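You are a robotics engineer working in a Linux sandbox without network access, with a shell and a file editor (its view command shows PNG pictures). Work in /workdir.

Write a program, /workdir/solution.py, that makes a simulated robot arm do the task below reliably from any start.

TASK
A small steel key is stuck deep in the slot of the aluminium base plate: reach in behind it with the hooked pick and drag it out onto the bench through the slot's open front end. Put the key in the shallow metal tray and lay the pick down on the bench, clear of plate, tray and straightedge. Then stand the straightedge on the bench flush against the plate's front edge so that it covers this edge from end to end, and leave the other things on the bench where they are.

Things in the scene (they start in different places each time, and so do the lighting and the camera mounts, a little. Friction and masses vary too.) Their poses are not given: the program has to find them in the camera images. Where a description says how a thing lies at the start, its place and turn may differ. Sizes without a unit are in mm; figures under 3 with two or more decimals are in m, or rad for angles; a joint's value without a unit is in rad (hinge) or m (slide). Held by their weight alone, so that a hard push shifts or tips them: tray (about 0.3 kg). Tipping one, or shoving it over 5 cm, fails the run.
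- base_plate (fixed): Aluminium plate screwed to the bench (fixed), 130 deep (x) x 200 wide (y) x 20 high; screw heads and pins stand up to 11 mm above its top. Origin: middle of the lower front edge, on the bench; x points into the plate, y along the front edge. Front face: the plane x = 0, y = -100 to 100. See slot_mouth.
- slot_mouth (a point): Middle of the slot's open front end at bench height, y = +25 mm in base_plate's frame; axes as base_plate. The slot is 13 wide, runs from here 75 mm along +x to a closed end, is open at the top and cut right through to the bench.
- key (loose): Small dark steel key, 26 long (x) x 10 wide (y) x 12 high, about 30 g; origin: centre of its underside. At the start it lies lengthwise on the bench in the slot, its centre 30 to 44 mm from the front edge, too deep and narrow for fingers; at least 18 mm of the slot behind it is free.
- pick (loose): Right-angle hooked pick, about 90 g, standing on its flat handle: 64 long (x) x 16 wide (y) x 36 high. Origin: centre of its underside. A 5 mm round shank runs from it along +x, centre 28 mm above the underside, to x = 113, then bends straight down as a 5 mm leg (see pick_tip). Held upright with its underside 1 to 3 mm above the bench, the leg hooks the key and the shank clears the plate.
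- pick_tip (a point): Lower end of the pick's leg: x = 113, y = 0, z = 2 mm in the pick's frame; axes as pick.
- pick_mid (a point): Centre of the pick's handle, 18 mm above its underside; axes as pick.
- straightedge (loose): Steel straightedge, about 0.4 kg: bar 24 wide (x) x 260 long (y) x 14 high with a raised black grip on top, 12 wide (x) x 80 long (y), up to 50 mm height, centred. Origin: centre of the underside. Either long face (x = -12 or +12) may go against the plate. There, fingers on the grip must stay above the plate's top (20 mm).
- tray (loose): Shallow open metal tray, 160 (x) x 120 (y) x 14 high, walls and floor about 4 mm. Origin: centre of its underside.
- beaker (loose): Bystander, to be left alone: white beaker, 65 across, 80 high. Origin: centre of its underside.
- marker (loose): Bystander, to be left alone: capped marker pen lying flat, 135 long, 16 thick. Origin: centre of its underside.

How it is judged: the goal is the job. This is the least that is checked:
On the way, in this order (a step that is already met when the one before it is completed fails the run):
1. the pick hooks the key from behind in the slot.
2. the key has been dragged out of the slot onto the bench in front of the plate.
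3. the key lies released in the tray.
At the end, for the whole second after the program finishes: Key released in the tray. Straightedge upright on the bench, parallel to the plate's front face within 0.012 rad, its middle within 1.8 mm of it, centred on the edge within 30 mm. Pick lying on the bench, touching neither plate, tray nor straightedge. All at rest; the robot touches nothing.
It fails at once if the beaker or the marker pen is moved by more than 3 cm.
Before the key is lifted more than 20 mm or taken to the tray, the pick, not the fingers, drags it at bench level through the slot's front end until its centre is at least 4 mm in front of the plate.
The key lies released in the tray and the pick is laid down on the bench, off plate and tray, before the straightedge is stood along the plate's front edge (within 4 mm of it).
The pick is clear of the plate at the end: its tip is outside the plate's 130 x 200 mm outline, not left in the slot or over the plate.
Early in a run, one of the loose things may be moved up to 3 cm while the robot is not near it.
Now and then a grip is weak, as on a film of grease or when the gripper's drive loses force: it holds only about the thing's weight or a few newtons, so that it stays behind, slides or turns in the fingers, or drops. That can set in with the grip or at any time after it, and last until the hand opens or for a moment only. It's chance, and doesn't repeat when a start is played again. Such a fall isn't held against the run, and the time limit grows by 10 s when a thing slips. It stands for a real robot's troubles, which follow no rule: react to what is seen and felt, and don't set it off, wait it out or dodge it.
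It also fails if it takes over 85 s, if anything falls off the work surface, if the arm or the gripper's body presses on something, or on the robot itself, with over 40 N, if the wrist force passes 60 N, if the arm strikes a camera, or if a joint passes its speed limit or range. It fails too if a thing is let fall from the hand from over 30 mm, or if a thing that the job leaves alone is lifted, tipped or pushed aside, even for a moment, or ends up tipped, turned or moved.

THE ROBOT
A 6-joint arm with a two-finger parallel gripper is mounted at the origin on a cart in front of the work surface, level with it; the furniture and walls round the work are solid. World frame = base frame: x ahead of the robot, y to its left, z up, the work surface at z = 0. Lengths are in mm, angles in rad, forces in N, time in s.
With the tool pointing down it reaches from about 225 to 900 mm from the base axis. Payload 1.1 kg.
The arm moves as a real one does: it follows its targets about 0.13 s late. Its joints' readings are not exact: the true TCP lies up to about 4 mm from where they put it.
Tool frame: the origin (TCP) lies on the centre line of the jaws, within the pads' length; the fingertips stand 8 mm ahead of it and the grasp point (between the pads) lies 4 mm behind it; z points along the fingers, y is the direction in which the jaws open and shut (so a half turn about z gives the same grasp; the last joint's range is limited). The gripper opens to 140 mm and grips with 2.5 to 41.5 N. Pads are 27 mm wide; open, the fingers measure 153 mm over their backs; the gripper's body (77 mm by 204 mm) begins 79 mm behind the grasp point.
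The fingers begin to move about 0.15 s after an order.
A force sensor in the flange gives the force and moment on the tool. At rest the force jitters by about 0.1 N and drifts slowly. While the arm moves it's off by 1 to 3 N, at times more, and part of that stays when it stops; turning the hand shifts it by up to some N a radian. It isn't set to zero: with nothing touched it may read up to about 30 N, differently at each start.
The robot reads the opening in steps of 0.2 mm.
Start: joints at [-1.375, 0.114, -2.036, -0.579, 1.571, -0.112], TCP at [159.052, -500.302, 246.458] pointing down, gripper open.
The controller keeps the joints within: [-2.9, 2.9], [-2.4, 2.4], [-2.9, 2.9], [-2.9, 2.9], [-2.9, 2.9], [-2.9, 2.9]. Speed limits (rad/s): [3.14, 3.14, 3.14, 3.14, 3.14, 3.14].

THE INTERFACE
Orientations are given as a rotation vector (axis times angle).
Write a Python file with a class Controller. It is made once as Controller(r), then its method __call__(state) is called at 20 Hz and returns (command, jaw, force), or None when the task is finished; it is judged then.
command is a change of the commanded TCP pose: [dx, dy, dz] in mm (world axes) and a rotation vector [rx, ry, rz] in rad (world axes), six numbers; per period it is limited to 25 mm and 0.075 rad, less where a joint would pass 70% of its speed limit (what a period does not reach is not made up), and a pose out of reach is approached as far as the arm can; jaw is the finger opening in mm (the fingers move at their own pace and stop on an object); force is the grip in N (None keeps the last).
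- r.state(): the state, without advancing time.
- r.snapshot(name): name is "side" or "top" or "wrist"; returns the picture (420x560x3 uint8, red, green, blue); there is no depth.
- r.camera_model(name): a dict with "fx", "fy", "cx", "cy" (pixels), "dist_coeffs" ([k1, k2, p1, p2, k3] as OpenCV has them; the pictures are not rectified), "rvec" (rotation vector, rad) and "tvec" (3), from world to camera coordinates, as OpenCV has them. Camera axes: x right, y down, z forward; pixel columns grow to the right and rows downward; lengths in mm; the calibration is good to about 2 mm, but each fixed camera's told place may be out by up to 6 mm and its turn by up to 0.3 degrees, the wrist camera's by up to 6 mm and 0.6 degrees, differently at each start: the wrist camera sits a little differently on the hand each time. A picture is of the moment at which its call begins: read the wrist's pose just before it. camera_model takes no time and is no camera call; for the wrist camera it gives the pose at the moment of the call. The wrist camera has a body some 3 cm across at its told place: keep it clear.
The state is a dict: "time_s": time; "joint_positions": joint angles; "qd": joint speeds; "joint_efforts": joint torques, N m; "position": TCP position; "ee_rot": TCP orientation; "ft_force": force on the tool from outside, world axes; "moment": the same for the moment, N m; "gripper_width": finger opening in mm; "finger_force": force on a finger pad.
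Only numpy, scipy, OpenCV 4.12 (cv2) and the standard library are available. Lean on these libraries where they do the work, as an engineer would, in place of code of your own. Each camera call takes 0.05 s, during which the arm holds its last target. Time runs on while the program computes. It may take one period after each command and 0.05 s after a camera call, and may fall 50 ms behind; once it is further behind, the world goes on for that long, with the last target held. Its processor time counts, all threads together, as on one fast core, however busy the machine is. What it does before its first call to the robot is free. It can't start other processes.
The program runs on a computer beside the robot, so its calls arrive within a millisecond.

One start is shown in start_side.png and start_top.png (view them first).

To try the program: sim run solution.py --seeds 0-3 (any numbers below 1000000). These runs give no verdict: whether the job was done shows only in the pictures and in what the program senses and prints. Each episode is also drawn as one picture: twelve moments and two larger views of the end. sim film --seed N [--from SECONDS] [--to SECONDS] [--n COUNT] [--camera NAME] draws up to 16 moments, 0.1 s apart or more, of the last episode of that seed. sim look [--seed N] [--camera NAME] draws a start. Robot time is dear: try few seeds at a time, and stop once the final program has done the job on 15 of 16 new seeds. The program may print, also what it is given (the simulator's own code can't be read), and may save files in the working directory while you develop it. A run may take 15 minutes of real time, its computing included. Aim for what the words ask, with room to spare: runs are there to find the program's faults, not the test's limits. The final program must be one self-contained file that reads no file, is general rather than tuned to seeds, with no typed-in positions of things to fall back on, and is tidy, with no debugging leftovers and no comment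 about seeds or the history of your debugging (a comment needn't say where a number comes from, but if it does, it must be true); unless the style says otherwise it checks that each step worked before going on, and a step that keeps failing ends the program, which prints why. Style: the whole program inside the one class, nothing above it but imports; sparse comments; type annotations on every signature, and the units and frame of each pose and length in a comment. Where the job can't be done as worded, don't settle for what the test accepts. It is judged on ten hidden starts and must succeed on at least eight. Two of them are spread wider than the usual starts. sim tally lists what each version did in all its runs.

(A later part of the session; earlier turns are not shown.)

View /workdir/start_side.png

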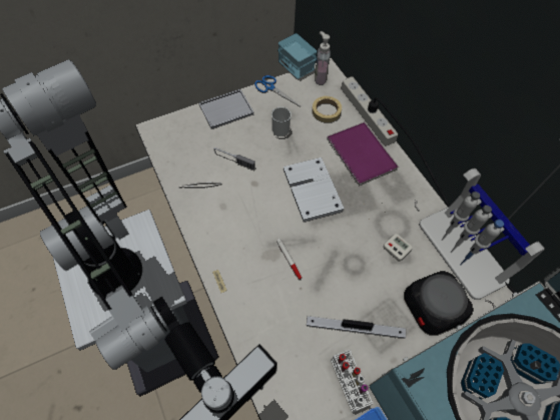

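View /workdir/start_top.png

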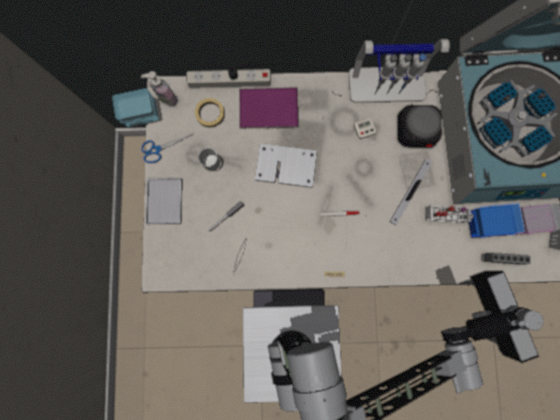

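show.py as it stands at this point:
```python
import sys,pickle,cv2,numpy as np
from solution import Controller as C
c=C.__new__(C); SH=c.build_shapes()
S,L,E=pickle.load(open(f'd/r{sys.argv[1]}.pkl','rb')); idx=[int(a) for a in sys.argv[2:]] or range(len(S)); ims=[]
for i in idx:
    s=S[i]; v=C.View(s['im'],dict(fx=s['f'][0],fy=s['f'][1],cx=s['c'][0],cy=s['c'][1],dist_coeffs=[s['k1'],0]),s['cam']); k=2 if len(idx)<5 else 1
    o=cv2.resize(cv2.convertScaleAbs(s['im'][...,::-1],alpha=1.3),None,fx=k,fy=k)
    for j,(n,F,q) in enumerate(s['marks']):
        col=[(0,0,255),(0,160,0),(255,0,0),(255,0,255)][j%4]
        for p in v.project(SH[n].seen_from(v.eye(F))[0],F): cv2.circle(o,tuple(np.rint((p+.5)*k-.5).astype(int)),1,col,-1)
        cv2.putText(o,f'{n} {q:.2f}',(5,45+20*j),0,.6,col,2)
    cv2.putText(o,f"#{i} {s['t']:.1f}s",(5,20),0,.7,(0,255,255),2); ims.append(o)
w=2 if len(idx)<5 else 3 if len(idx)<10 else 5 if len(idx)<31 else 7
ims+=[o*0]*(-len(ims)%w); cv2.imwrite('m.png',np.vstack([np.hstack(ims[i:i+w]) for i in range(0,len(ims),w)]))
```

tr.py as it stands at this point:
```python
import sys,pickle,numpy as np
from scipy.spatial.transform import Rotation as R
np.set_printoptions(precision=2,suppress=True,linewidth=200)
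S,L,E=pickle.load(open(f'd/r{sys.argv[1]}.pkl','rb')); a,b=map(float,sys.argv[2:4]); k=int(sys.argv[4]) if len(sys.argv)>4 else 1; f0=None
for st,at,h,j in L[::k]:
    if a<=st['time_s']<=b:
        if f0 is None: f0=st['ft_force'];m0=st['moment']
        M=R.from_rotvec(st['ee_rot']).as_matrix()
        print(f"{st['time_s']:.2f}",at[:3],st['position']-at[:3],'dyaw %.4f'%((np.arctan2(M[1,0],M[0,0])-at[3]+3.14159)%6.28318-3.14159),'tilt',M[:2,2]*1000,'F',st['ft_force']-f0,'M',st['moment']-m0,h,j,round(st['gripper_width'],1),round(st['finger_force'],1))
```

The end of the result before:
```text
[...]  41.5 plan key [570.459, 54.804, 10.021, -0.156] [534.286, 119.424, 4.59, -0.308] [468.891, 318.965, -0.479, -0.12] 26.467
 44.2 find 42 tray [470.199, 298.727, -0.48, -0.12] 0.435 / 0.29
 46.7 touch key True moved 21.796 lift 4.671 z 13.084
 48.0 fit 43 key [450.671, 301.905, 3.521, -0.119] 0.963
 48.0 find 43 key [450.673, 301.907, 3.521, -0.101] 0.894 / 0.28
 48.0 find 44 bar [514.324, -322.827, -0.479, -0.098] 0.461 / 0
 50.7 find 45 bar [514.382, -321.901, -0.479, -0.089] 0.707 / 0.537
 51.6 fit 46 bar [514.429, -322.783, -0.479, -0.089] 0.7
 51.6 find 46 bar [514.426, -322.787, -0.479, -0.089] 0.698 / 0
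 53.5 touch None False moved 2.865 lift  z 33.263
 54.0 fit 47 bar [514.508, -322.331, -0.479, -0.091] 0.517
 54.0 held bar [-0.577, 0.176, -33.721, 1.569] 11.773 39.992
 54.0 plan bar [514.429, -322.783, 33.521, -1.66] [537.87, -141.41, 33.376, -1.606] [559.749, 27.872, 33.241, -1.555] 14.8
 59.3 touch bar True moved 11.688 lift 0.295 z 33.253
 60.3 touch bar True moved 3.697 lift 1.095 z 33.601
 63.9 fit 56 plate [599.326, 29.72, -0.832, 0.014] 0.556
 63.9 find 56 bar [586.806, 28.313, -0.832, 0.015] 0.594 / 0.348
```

View /workdir/pics/film_15_20.png

View /workdir/pics/film_14_9.png

```bash
cd /workdir; python3 show.py 20 31 34 42 43; python3 tr.py 20 11.2 11.7;  python3 tr.py 20 59.9 61.6; python3 tr.py 9 8.9 9.5;  python3 tr.py 9 42.3 43.4 2
```

View /workdir/m.png

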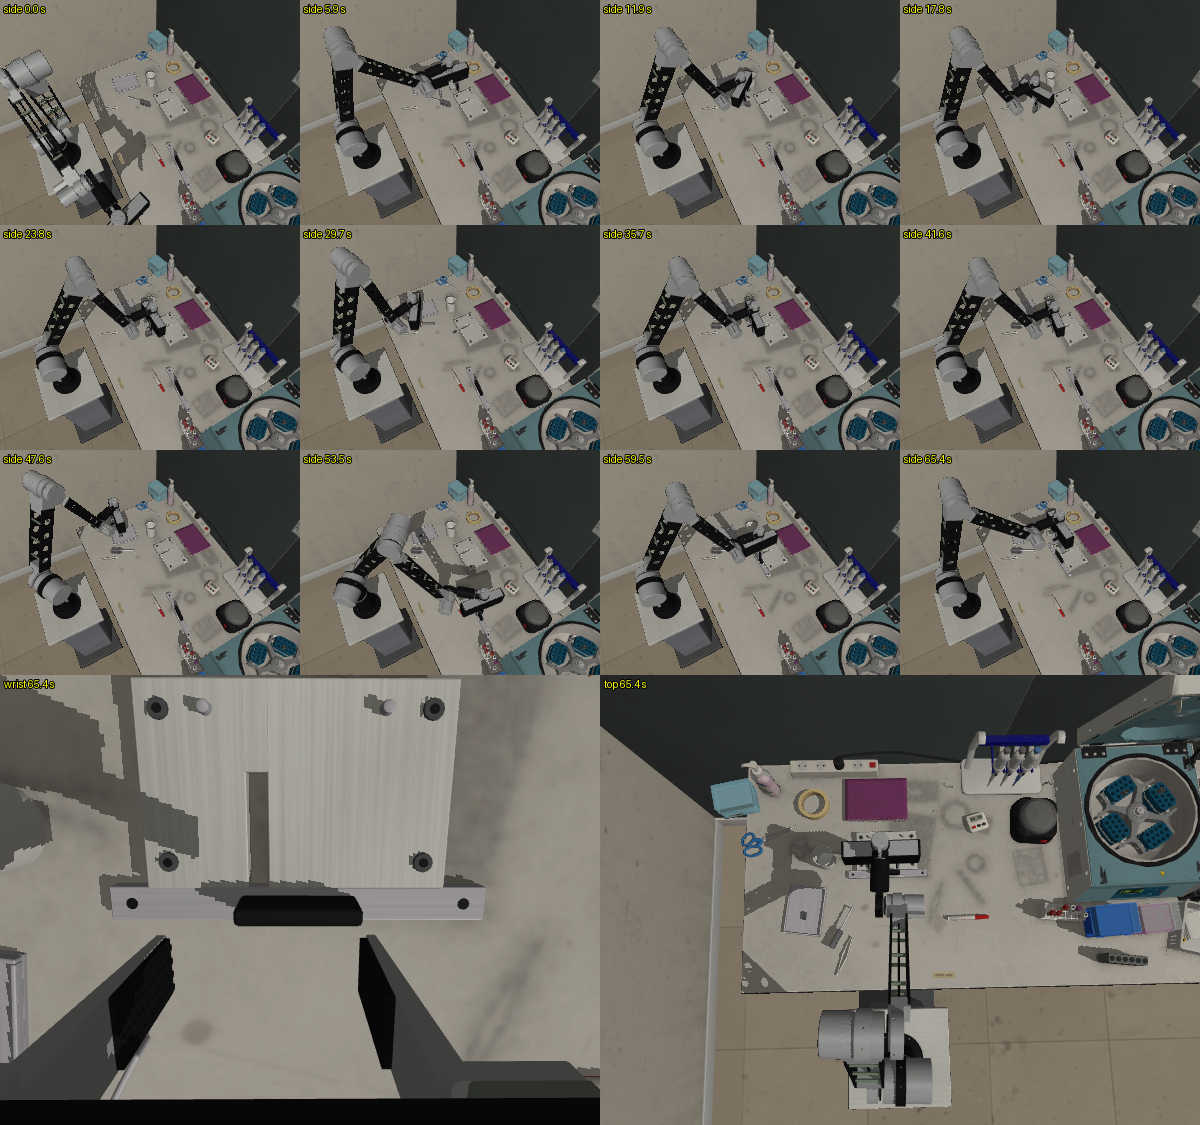

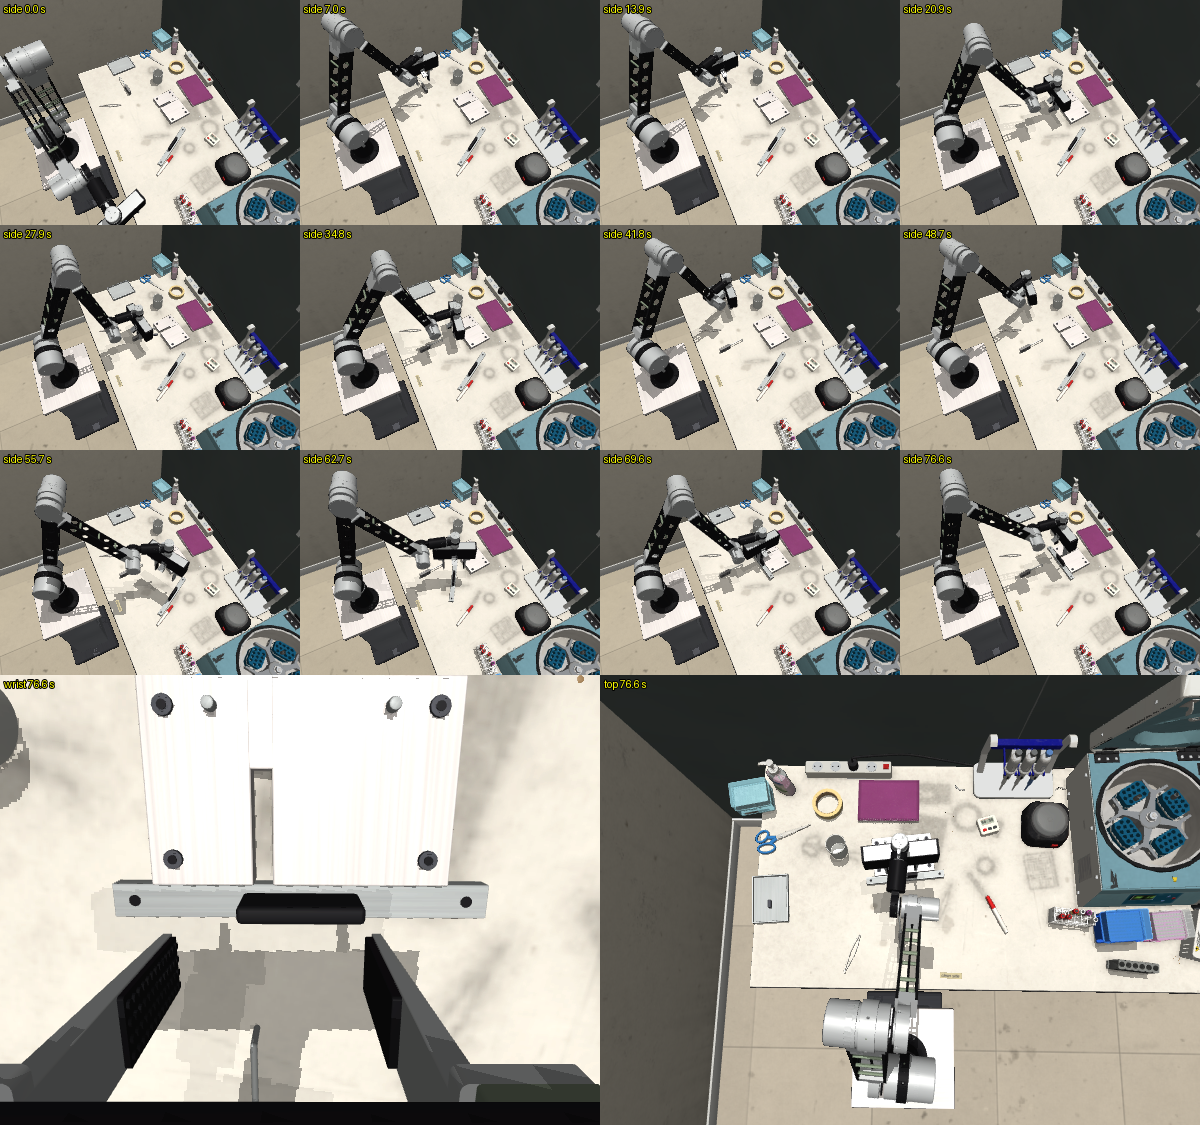

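```text
11.24 [517.74 108.61  22.99] [-0.31 -0.22  1.79] dyaw -0.0000 tilt [-1.38 -0.18] F [0. 0. 0.] M [0. 0. 0.] pick 0.0 16.6 0.1
11.29 [517.74 108.61  22.09] [-0.28 -0.22  1.92] dyaw -0.0001 tilt [-1.32 -0.19] F [-0.26  0.05  0.08] M [ 0.    0.01 -0.  ] pick 0.0 16.6 0.2
11.34 [517.74 108.61  21.19] [-0.26 -0.22  1.89] dyaw -0.0001 tilt [-1.24 -0.18] F [-0.03  0.08  0.27] M [-0.02  0.02 -0.01] pick 0.0 16.6 0.3
11.39 [517.74 108.61  20.29] [-0.28 -0.22  1.78] dyaw -0.0000 tilt [-1.36 -0.21] F [ 0.36 -0.65  0.18] M [-0.03  0.01 -0.01] pick 0.0 16.6 0.2
11.44 [517.74 108.61  19.39] [-0.29 -0.23  1.68] dyaw -0.0001 tilt [-1.44 -0.21] F [ 0.51 -0.47 -0.17] M [-0.03  0.02 -0.01] pick 0.0 16.6 0.2
11.49 [517.74 108.61  18.49] [-0.12 -0.16  2.24] dyaw -0.0000 tilt [0.05 0.01] F [-16.18  -0.8   26.4 ] M [-0.28  3.5  -0.08] pick 0.0 15.8 40.0
11.54 [517.74 108.61  20.89] [-0.14 -0.17 -0.15] dyaw -0.0000 tilt [1.36 0.11] F [-15.31  -1.19  26.  ] M [-0.29  3.39 -0.08] pick 0.0 15.8 40.0
11.59 [517.74 108.61  20.89] [-0.16 -0.17 -0.14] dyaw -0.0000 tilt [1.55 0.14] F [-12.66  -1.    21.53] M [-0.22  2.84 -0.06] pick 0.0 15.8 40.0
11.64 [517.74 108.61  20.89] [ 0.04 -0.1  -0.09] dyaw -0.0000 tilt [1.8  0.48] F [-2.62  0.26  5.38] M [0.08 0.56 0.  ] pick 0.0 15.8 40.0
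11.69 [517.74 108.61  20.89] [ 0.05 -0.1  -0.1 ] dyaw -0.0001 tilt [1.65 0.48] F [-2.11  0.54  6.3 ] M [ 0.07  0.62 -0.  ] None 28.826 15.8 40.0
59.92 [588.15  28.26  34.34] [-0.65  0.02  0.69] dyaw 0.0001 tilt [ 1.1  -0.07] F [0. 0. 0.] M [0. 0. 0.] bar 0.0 11.8 40.0
59.97 [588.55  28.27  34.34] [-0.88  0.02  0.48] dyaw -0.0004 tilt [ 0.35 -0.15] F [-0.68 -0.44  0.35] M [-0.04  0.22 -0.1 ] bar 0.0 11.8 40.0
60.02 [588.95  28.27  34.34] [-1.19  0.    0.2 ] dyaw -0.0005 tilt [-0.51 -0.2 ] F [-1.47 -0.11  0.54] M [-0.06  0.35 -0.15] bar 0.0 11.8 40.0
60.07 [589.35  28.28  34.34] [-1.47 -0.01 -0.04] dyaw -0.0008 tilt [-1.24 -0.21] F [-2.66  0.25  0.99] M [-0.08  0.55 -0.24] bar 0.0 11.8 40.0
60.12 [589.75  28.28  34.34] [-1.75 -0.02 -0.26] dyaw -0.0010 tilt [-1.99 -0.25] F [-3.91 -0.22  1.79] M [-0.11  0.79 -0.33] bar 0.0 11.8 40.0
60.17 [590.15  28.29  34.34] [-2.06 -0.04 -0.49] dyaw -0.0011 tilt [-2.8  -0.28] F [-5.74 -0.22  2.13] M [-0.13  1.11 -0.38] bar 0.0 11.8 40.0
60.22 [587.51  28.25  34.34] [ 0.63 -0.02 -0.69] dyaw -0.0011 tilt [-3.57 -0.32] F [-6.59 -0.32  3.68] M [-0.13  1.43 -0.38] bar 0.0 11.8 40.0
60.27 [587.51  28.25  34.34] [ 0.6  -0.01 -0.72] dyaw -0.0011 tilt [-3.61 -0.32] F [-5.09 -0.6   3.33] M [-0.15  1.12 -0.38] bar 0.0 11.8 40.0
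60.32 [587.51  28.25  34.34] [ 0.52 -0.04 -0.74] dyaw -0.0011 tilt [-3.23 -0.4 ] F [-3.46 -1.06  1.33] M [-0.19  0.69 -0.3 ] bar 0.0 11.8 40.0
60.37 [588.01  28.26  34.34] [-0.08 -0.05 -0.73] dyaw -0.0001 tilt [-2.58 -0.47] F [-2.63 -1.13  0.38] M [-0.24  0.51 -0.22] bar 0.0 11.8 40.0
60.42 [588.51  28.26  34.34] [-0.59 -0.06 -0.71] dyaw 0.0007 tilt [-2.21 -0.5 ] F [-2.63 -1.66  0.15] M [-0.25  0.52 -0.22] bar 0.0 11.8 40.0
60.47 [589.01  28.27  34.34] [-1.08 -0.07 -0.7 ] dyaw 0.0013 tilt [-2.2  -0.52] F [-2.33 -1.72  0.05] M [-0.25  0.52 -0.22] bar 0.0 11.8 40.0
60.52 [589.51  28.28  34.34] [-1.58 -0.08 -0.71] dyaw 0.0019 tilt [-2.2 -0.5] F [-2.61 -1.67 -0.15] M [-0.26  0.51 -0.22] bar 0.0 11.8 40.0
60.57 [589.51  28.28  34.34] [-1.44 -0.08 -0.64] dyaw 0.0016 tilt [-2.02 -0.45] F [-3.12 -1.36 -1.36] M [-0.17  0.75 -0.28] bar 0.0 11.8 40.0
60.62 [589.51  28.28  34.34] [-1.42 -0.07 -0.64] dyaw 0.0019 tilt [-2.27 -0.44] F [-4.23 -1.39 -0.93] M [-0.15  0.87 -0.24] bar 0.0 11.8 40.0
60.67 [589.51  28.28  34.34] [-1.4  -0.07 -0.64] dyaw 0.0021 tilt [-2.56 -0.43] F [-5.3  -1.43 -0.17] M [-0.15  1.12 -0.19] bar 0.0 11.8 40.0
60.72 [589.51  28.28  34.34] [-1.39 -0.07 -0.63] dyaw 0.0022 tilt [-2.77 -0.42] F [-5.6  -1.46  0.6 ] M [-0.17  1.28 -0.14] bar 0.0 11.8 40.0
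60.77 [589.51  28.28  34.34] [-1.39 -0.07 -0.63] dyaw 0.0022 tilt [-2.82 -0.42] F [-6.26 -1.42  0.92] M [-0.18  1.3  -0.09] bar 0.0 11.8 40.0
60.82 [589.51  28.28  34.34] [-1.39 -0.07 -0.64] dyaw 0.0021 tilt [-2.85 -0.42] F [-6.04 -1.46  0.89] M [-0.18  1.31 -0.04] bar 0.0 11.8 40.0
60.87 [589.51  28.28  34.34] [-1.38 -0.07 -0.64] dyaw 0.0019 tilt [-2.85 -0.42] F [-5.93 -1.57  1.2 ] M [-0.19  1.31 -0.01] bar 0.0 11.8 40.0
60.92 [589.51  28.28  34.34] [-1.38 -0.06 -0.63] dyaw 0.0018 tilt [-2.85 -0.42] F [-6.19 -1.75  0.92] M [-0.19  1.32  0.02] bar 0.0 11.8 40.0
60.97 [589.51  28.28  34.34] [-1.37 -0.06 -0.62] dyaw 0.0017 tilt [-2.83 -0.42] F [-5.99 -1.5   0.82] M [-0.19  1.31  0.04] bar 0.0 11.8 40.0
61.02 [589.51  28.28  34.34] [-1.39 -0.06 -0.64] dyaw 0.0016 tilt [-2.86 -0.42] F [-5.93 -1.62  0.88] M [-0.2   1.32  0.05] bar 0.0 11.8 40.0
61.07 [589.01  28.27  34.34] [-0.89 -0.05 -0.64] dyaw 0.0016 tilt [-2.86 -0.42] F [-6.05 -1.67  0.87] M [-0.19  1.32  0.06] bar 0.0 11.8 40.0
61.12 [588.51  28.26  34.34] [-0.38 -0.05 -0.63] dyaw 0.0015 tilt [-2.85 -0.43] F [-6.01 -1.48  0.88] M [-0.19  1.32  0.07] bar 0.0 11.8 40.0
61.17 [588.01  28.26  34.34] [ 0.12 -0.05 -0.63] dyaw 0.0014 tilt [-2.85 -0.43] F [-6.05 -1.45  0.9 ] M [-0.2   1.32  0.06] bar 0.0 11.8 40.0
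61.22 [588.01  28.26  33.74] [ 0.1  -0.05 -0.03] dyaw 0.0014 tilt [-2.8  -0.43] F [-3.95 -1.35  0.45] M [-0.21  0.93  0.07] bar 0.0 11.8 40.0
61.27 [588.01  28.26  33.74] [ 0.09 -0.05 -0.04] dyaw 0.0014 tilt [-2.43 -0.44] F [-4.05 -1.36 -0.48] M [-0.2   0.87  0.07] bar 0.0 11.8 40.0
61.32 [588.01  28.26  33.74] [ 0.07 -0.04 -0.04] dyaw 0.0013 tilt [-1.89 -0.47] F [-3.41 -1.89 -1.54] M [-0.21  0.74  0.08] bar 0.0 11.8 40.0
61.37 [588.01  28.26  33.74] [ 0.07 -0.03 -0.02] dyaw 0.0012 tilt [-1.42 -0.44] F [-3.29 -1.82 -1.86] M [-0.24  0.74  0.1 ] None 24.773 11.8 40.0
61.42 [588.01  28.26  33.74] [ 0.06 -0.02 -0.02] dyaw 0.0010 tilt [-1.14 -0.41] F [-3.38 -1.93 -1.89] M [-0.26  0.76  0.11] None 24.773 11.8 40.0
61.47 [588.01  28.26  33.74] [ 0.06 -0.01 -0.02] dyaw 0.0009 tilt [-0.91 -0.39] F [-3.6  -1.94 -1.76] M [-0.27  0.77  0.12] None 24.773 11.8 40.0
61.52 [588.01  28.26  33.74] [1.56 0.27 1.07] dyaw 0.0004 tilt [4.29 0.85] F [ 0.14 -0.45  1.88] M [-0.   -0.11  0.03] None 24.773 16.6 0.0
61.57 [588.01  28.26  33.74] [2.51 0.21 1.8 ] dyaw 0.0004 tilt [7.05 0.69] F [ 0.37 -0.2   2.12] M [-0.   -0.1   0.03] None 24.773 21.8 0.0
8.93 [444.58 265.11  12.1 ] [-0.51 -0.04 -0.57] dyaw 0.0006 tilt [-1.18 -0.61] F [0. 0. 0.] M [0. 0. 0.] None 0.0 28.9 0.0
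8.97 [444.58 265.11  12.1 ] [-0.5  -0.03 -0.57] dyaw 0.0007 tilt [-1.15 -0.61] F [-0.14  0.01  0.22] M [ 0.   -0.01 -0.  ] None 0.0 28.9 0.0
9.03 [444.58 265.11  12.1 ] [-0.5  -0.03 -0.57] dyaw 0.0007 tilt [-1.16 -0.6 ] F [-0.13  0.09 -0.11] M [-0.   -0.01 -0.01] None 0.0 24.3 0.0
9.07 [444.58 265.11  12.1 ] [-0.49 -0.04 -0.57] dyaw 0.0007 tilt [-1.14 -0.6 ] F [ 0.1  -0.03  0.32] M [-0.07  0.07  0.03] None 0.0 16.0 10.7
9.12 [444.58 265.11  12.1 ] [-0.5  -0.03 -0.56] dyaw 0.0007 tilt [-1.1 -0.6] F [ 0.19 -0.06  0.1 ] M [-0.01 -0.01 -0.  ] None 0.0 16.0 15.0
9.18 [444.58 265.11  12.1 ] [-0.5  -0.03 -0.56] dyaw 0.0007 tilt [-1.11 -0.59] F [ 0.13 -0.07  0.06] M [-0.02 -0.01  0.  ] None 0.0 16.0 15.0
9.22 [444.58 265.11  12.1 ] [-0.49 -0.04 -0.56] dyaw 0.0006 tilt [-1.09 -0.61] F [ 0.09 -0.06  0.06] M [-0.01 -0.04  0.  ] None 0.0 15.8 40.0
9.28 [444.58 265.11  12.1 ] [-0.5  -0.04 -0.57] dyaw 0.0006 tilt [-1.13 -0.59] F [-0.08  0.24 -0.26] M [-0.01 -0.   -0.01] None 0.0 15.8 22.5
9.32 [444.58 265.11  12.1 ] [-0.51 -0.03 -0.57] dyaw 0.0006 tilt [-1.15 -0.58] F [-0.28  0.22 -0.33] M [ 0.01  0.03 -0.01] None 0.0 16.0 4.0
9.38 [444.58 265.11  12.1 ] [-0.5  -0.03 -0.56] dyaw 0.0006 tilt [-1.12 -0.57] F [-0.24  0.23 -0.21] M [ 0.01  0.03 -0.01] None 0.0 16.0 2.3
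42.33 [502.32 293.21   9.6 ] [-0.63  0.28 -0.41] dyaw 0.0001 tilt [-0.9  -0.27] F [0. 0. 0.] M [0. 0. 0.] None 0.0 23.0 0.0
42.42 [502.32 293.21   9.6 ] [-0.63  0.28 -0.41] dyaw 0.0001 tilt [-0.88 -0.27] F [ 0.23 -0.24 -0.26] M [ 0.    0.01 -0.01] None 0.0 18.3 0.0
42.52 [502.32 293.21   9.6 ] [-0.64  0.3  -0.41] dyaw 0.0001 tilt [-0.92 -0.17] F [ 0.42 -0.15 -0.33] M [-0.  0. -0.] None 0.0 9.8 15.0
42.62 [502.32 293.21   9.6 ] [-0.63  0.3  -0.4 ] dyaw 0.0001 tilt [-0.9  -0.18] F [ 0.33 -0.24 -0.28] M [-0.01  0.   -0.01] None 0.0 9.7 40.0
42.73 [502.32 293.21   9.6 ] [-0.64  0.3  -0.41] dyaw 0.0001 tilt [-0.92 -0.17] F [ 0.15 -0.12 -0.03] M [ 0.    0.01 -0.01] None 0.0 10.0 1.7
43.01 [502.32 293.21  11.08] [-0.63  0.31 -1.88] dyaw 0.0001 tilt [-0.91 -0.15] F [ 0.23 -0.04 -0.41] M [ 0.    0.01 -0.01] key 0.0 10.0 0.8
43.11 [502.32 293.21  18.45] [-0.74  0.26 -8.5 ] dyaw 0.0001 tilt [-1.43 -0.36] F [ 0.08 -0.01 -1.73] M [ 0.04 -0.01 -0.01] key 0.0 10.0 0.8
43.21 [502.32 293.21  28.78] [ -1.04   0.12 -13.01] dyaw 0.0001 tilt [-3.15 -1.17] F [ 0.92 -1.07 -1.12] M [ 0.    0.   -0.01] key 0.0 10.0 0.8
43.31 [502.32 293.21  33.2 ] [-0.39  0.43 -7.19] dyaw 0.0001 tilt [-0.23  0.15] F [0.69 0.79 0.28] M [-0.    0.   -0.01] key 0.0 2.3 0.0
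```

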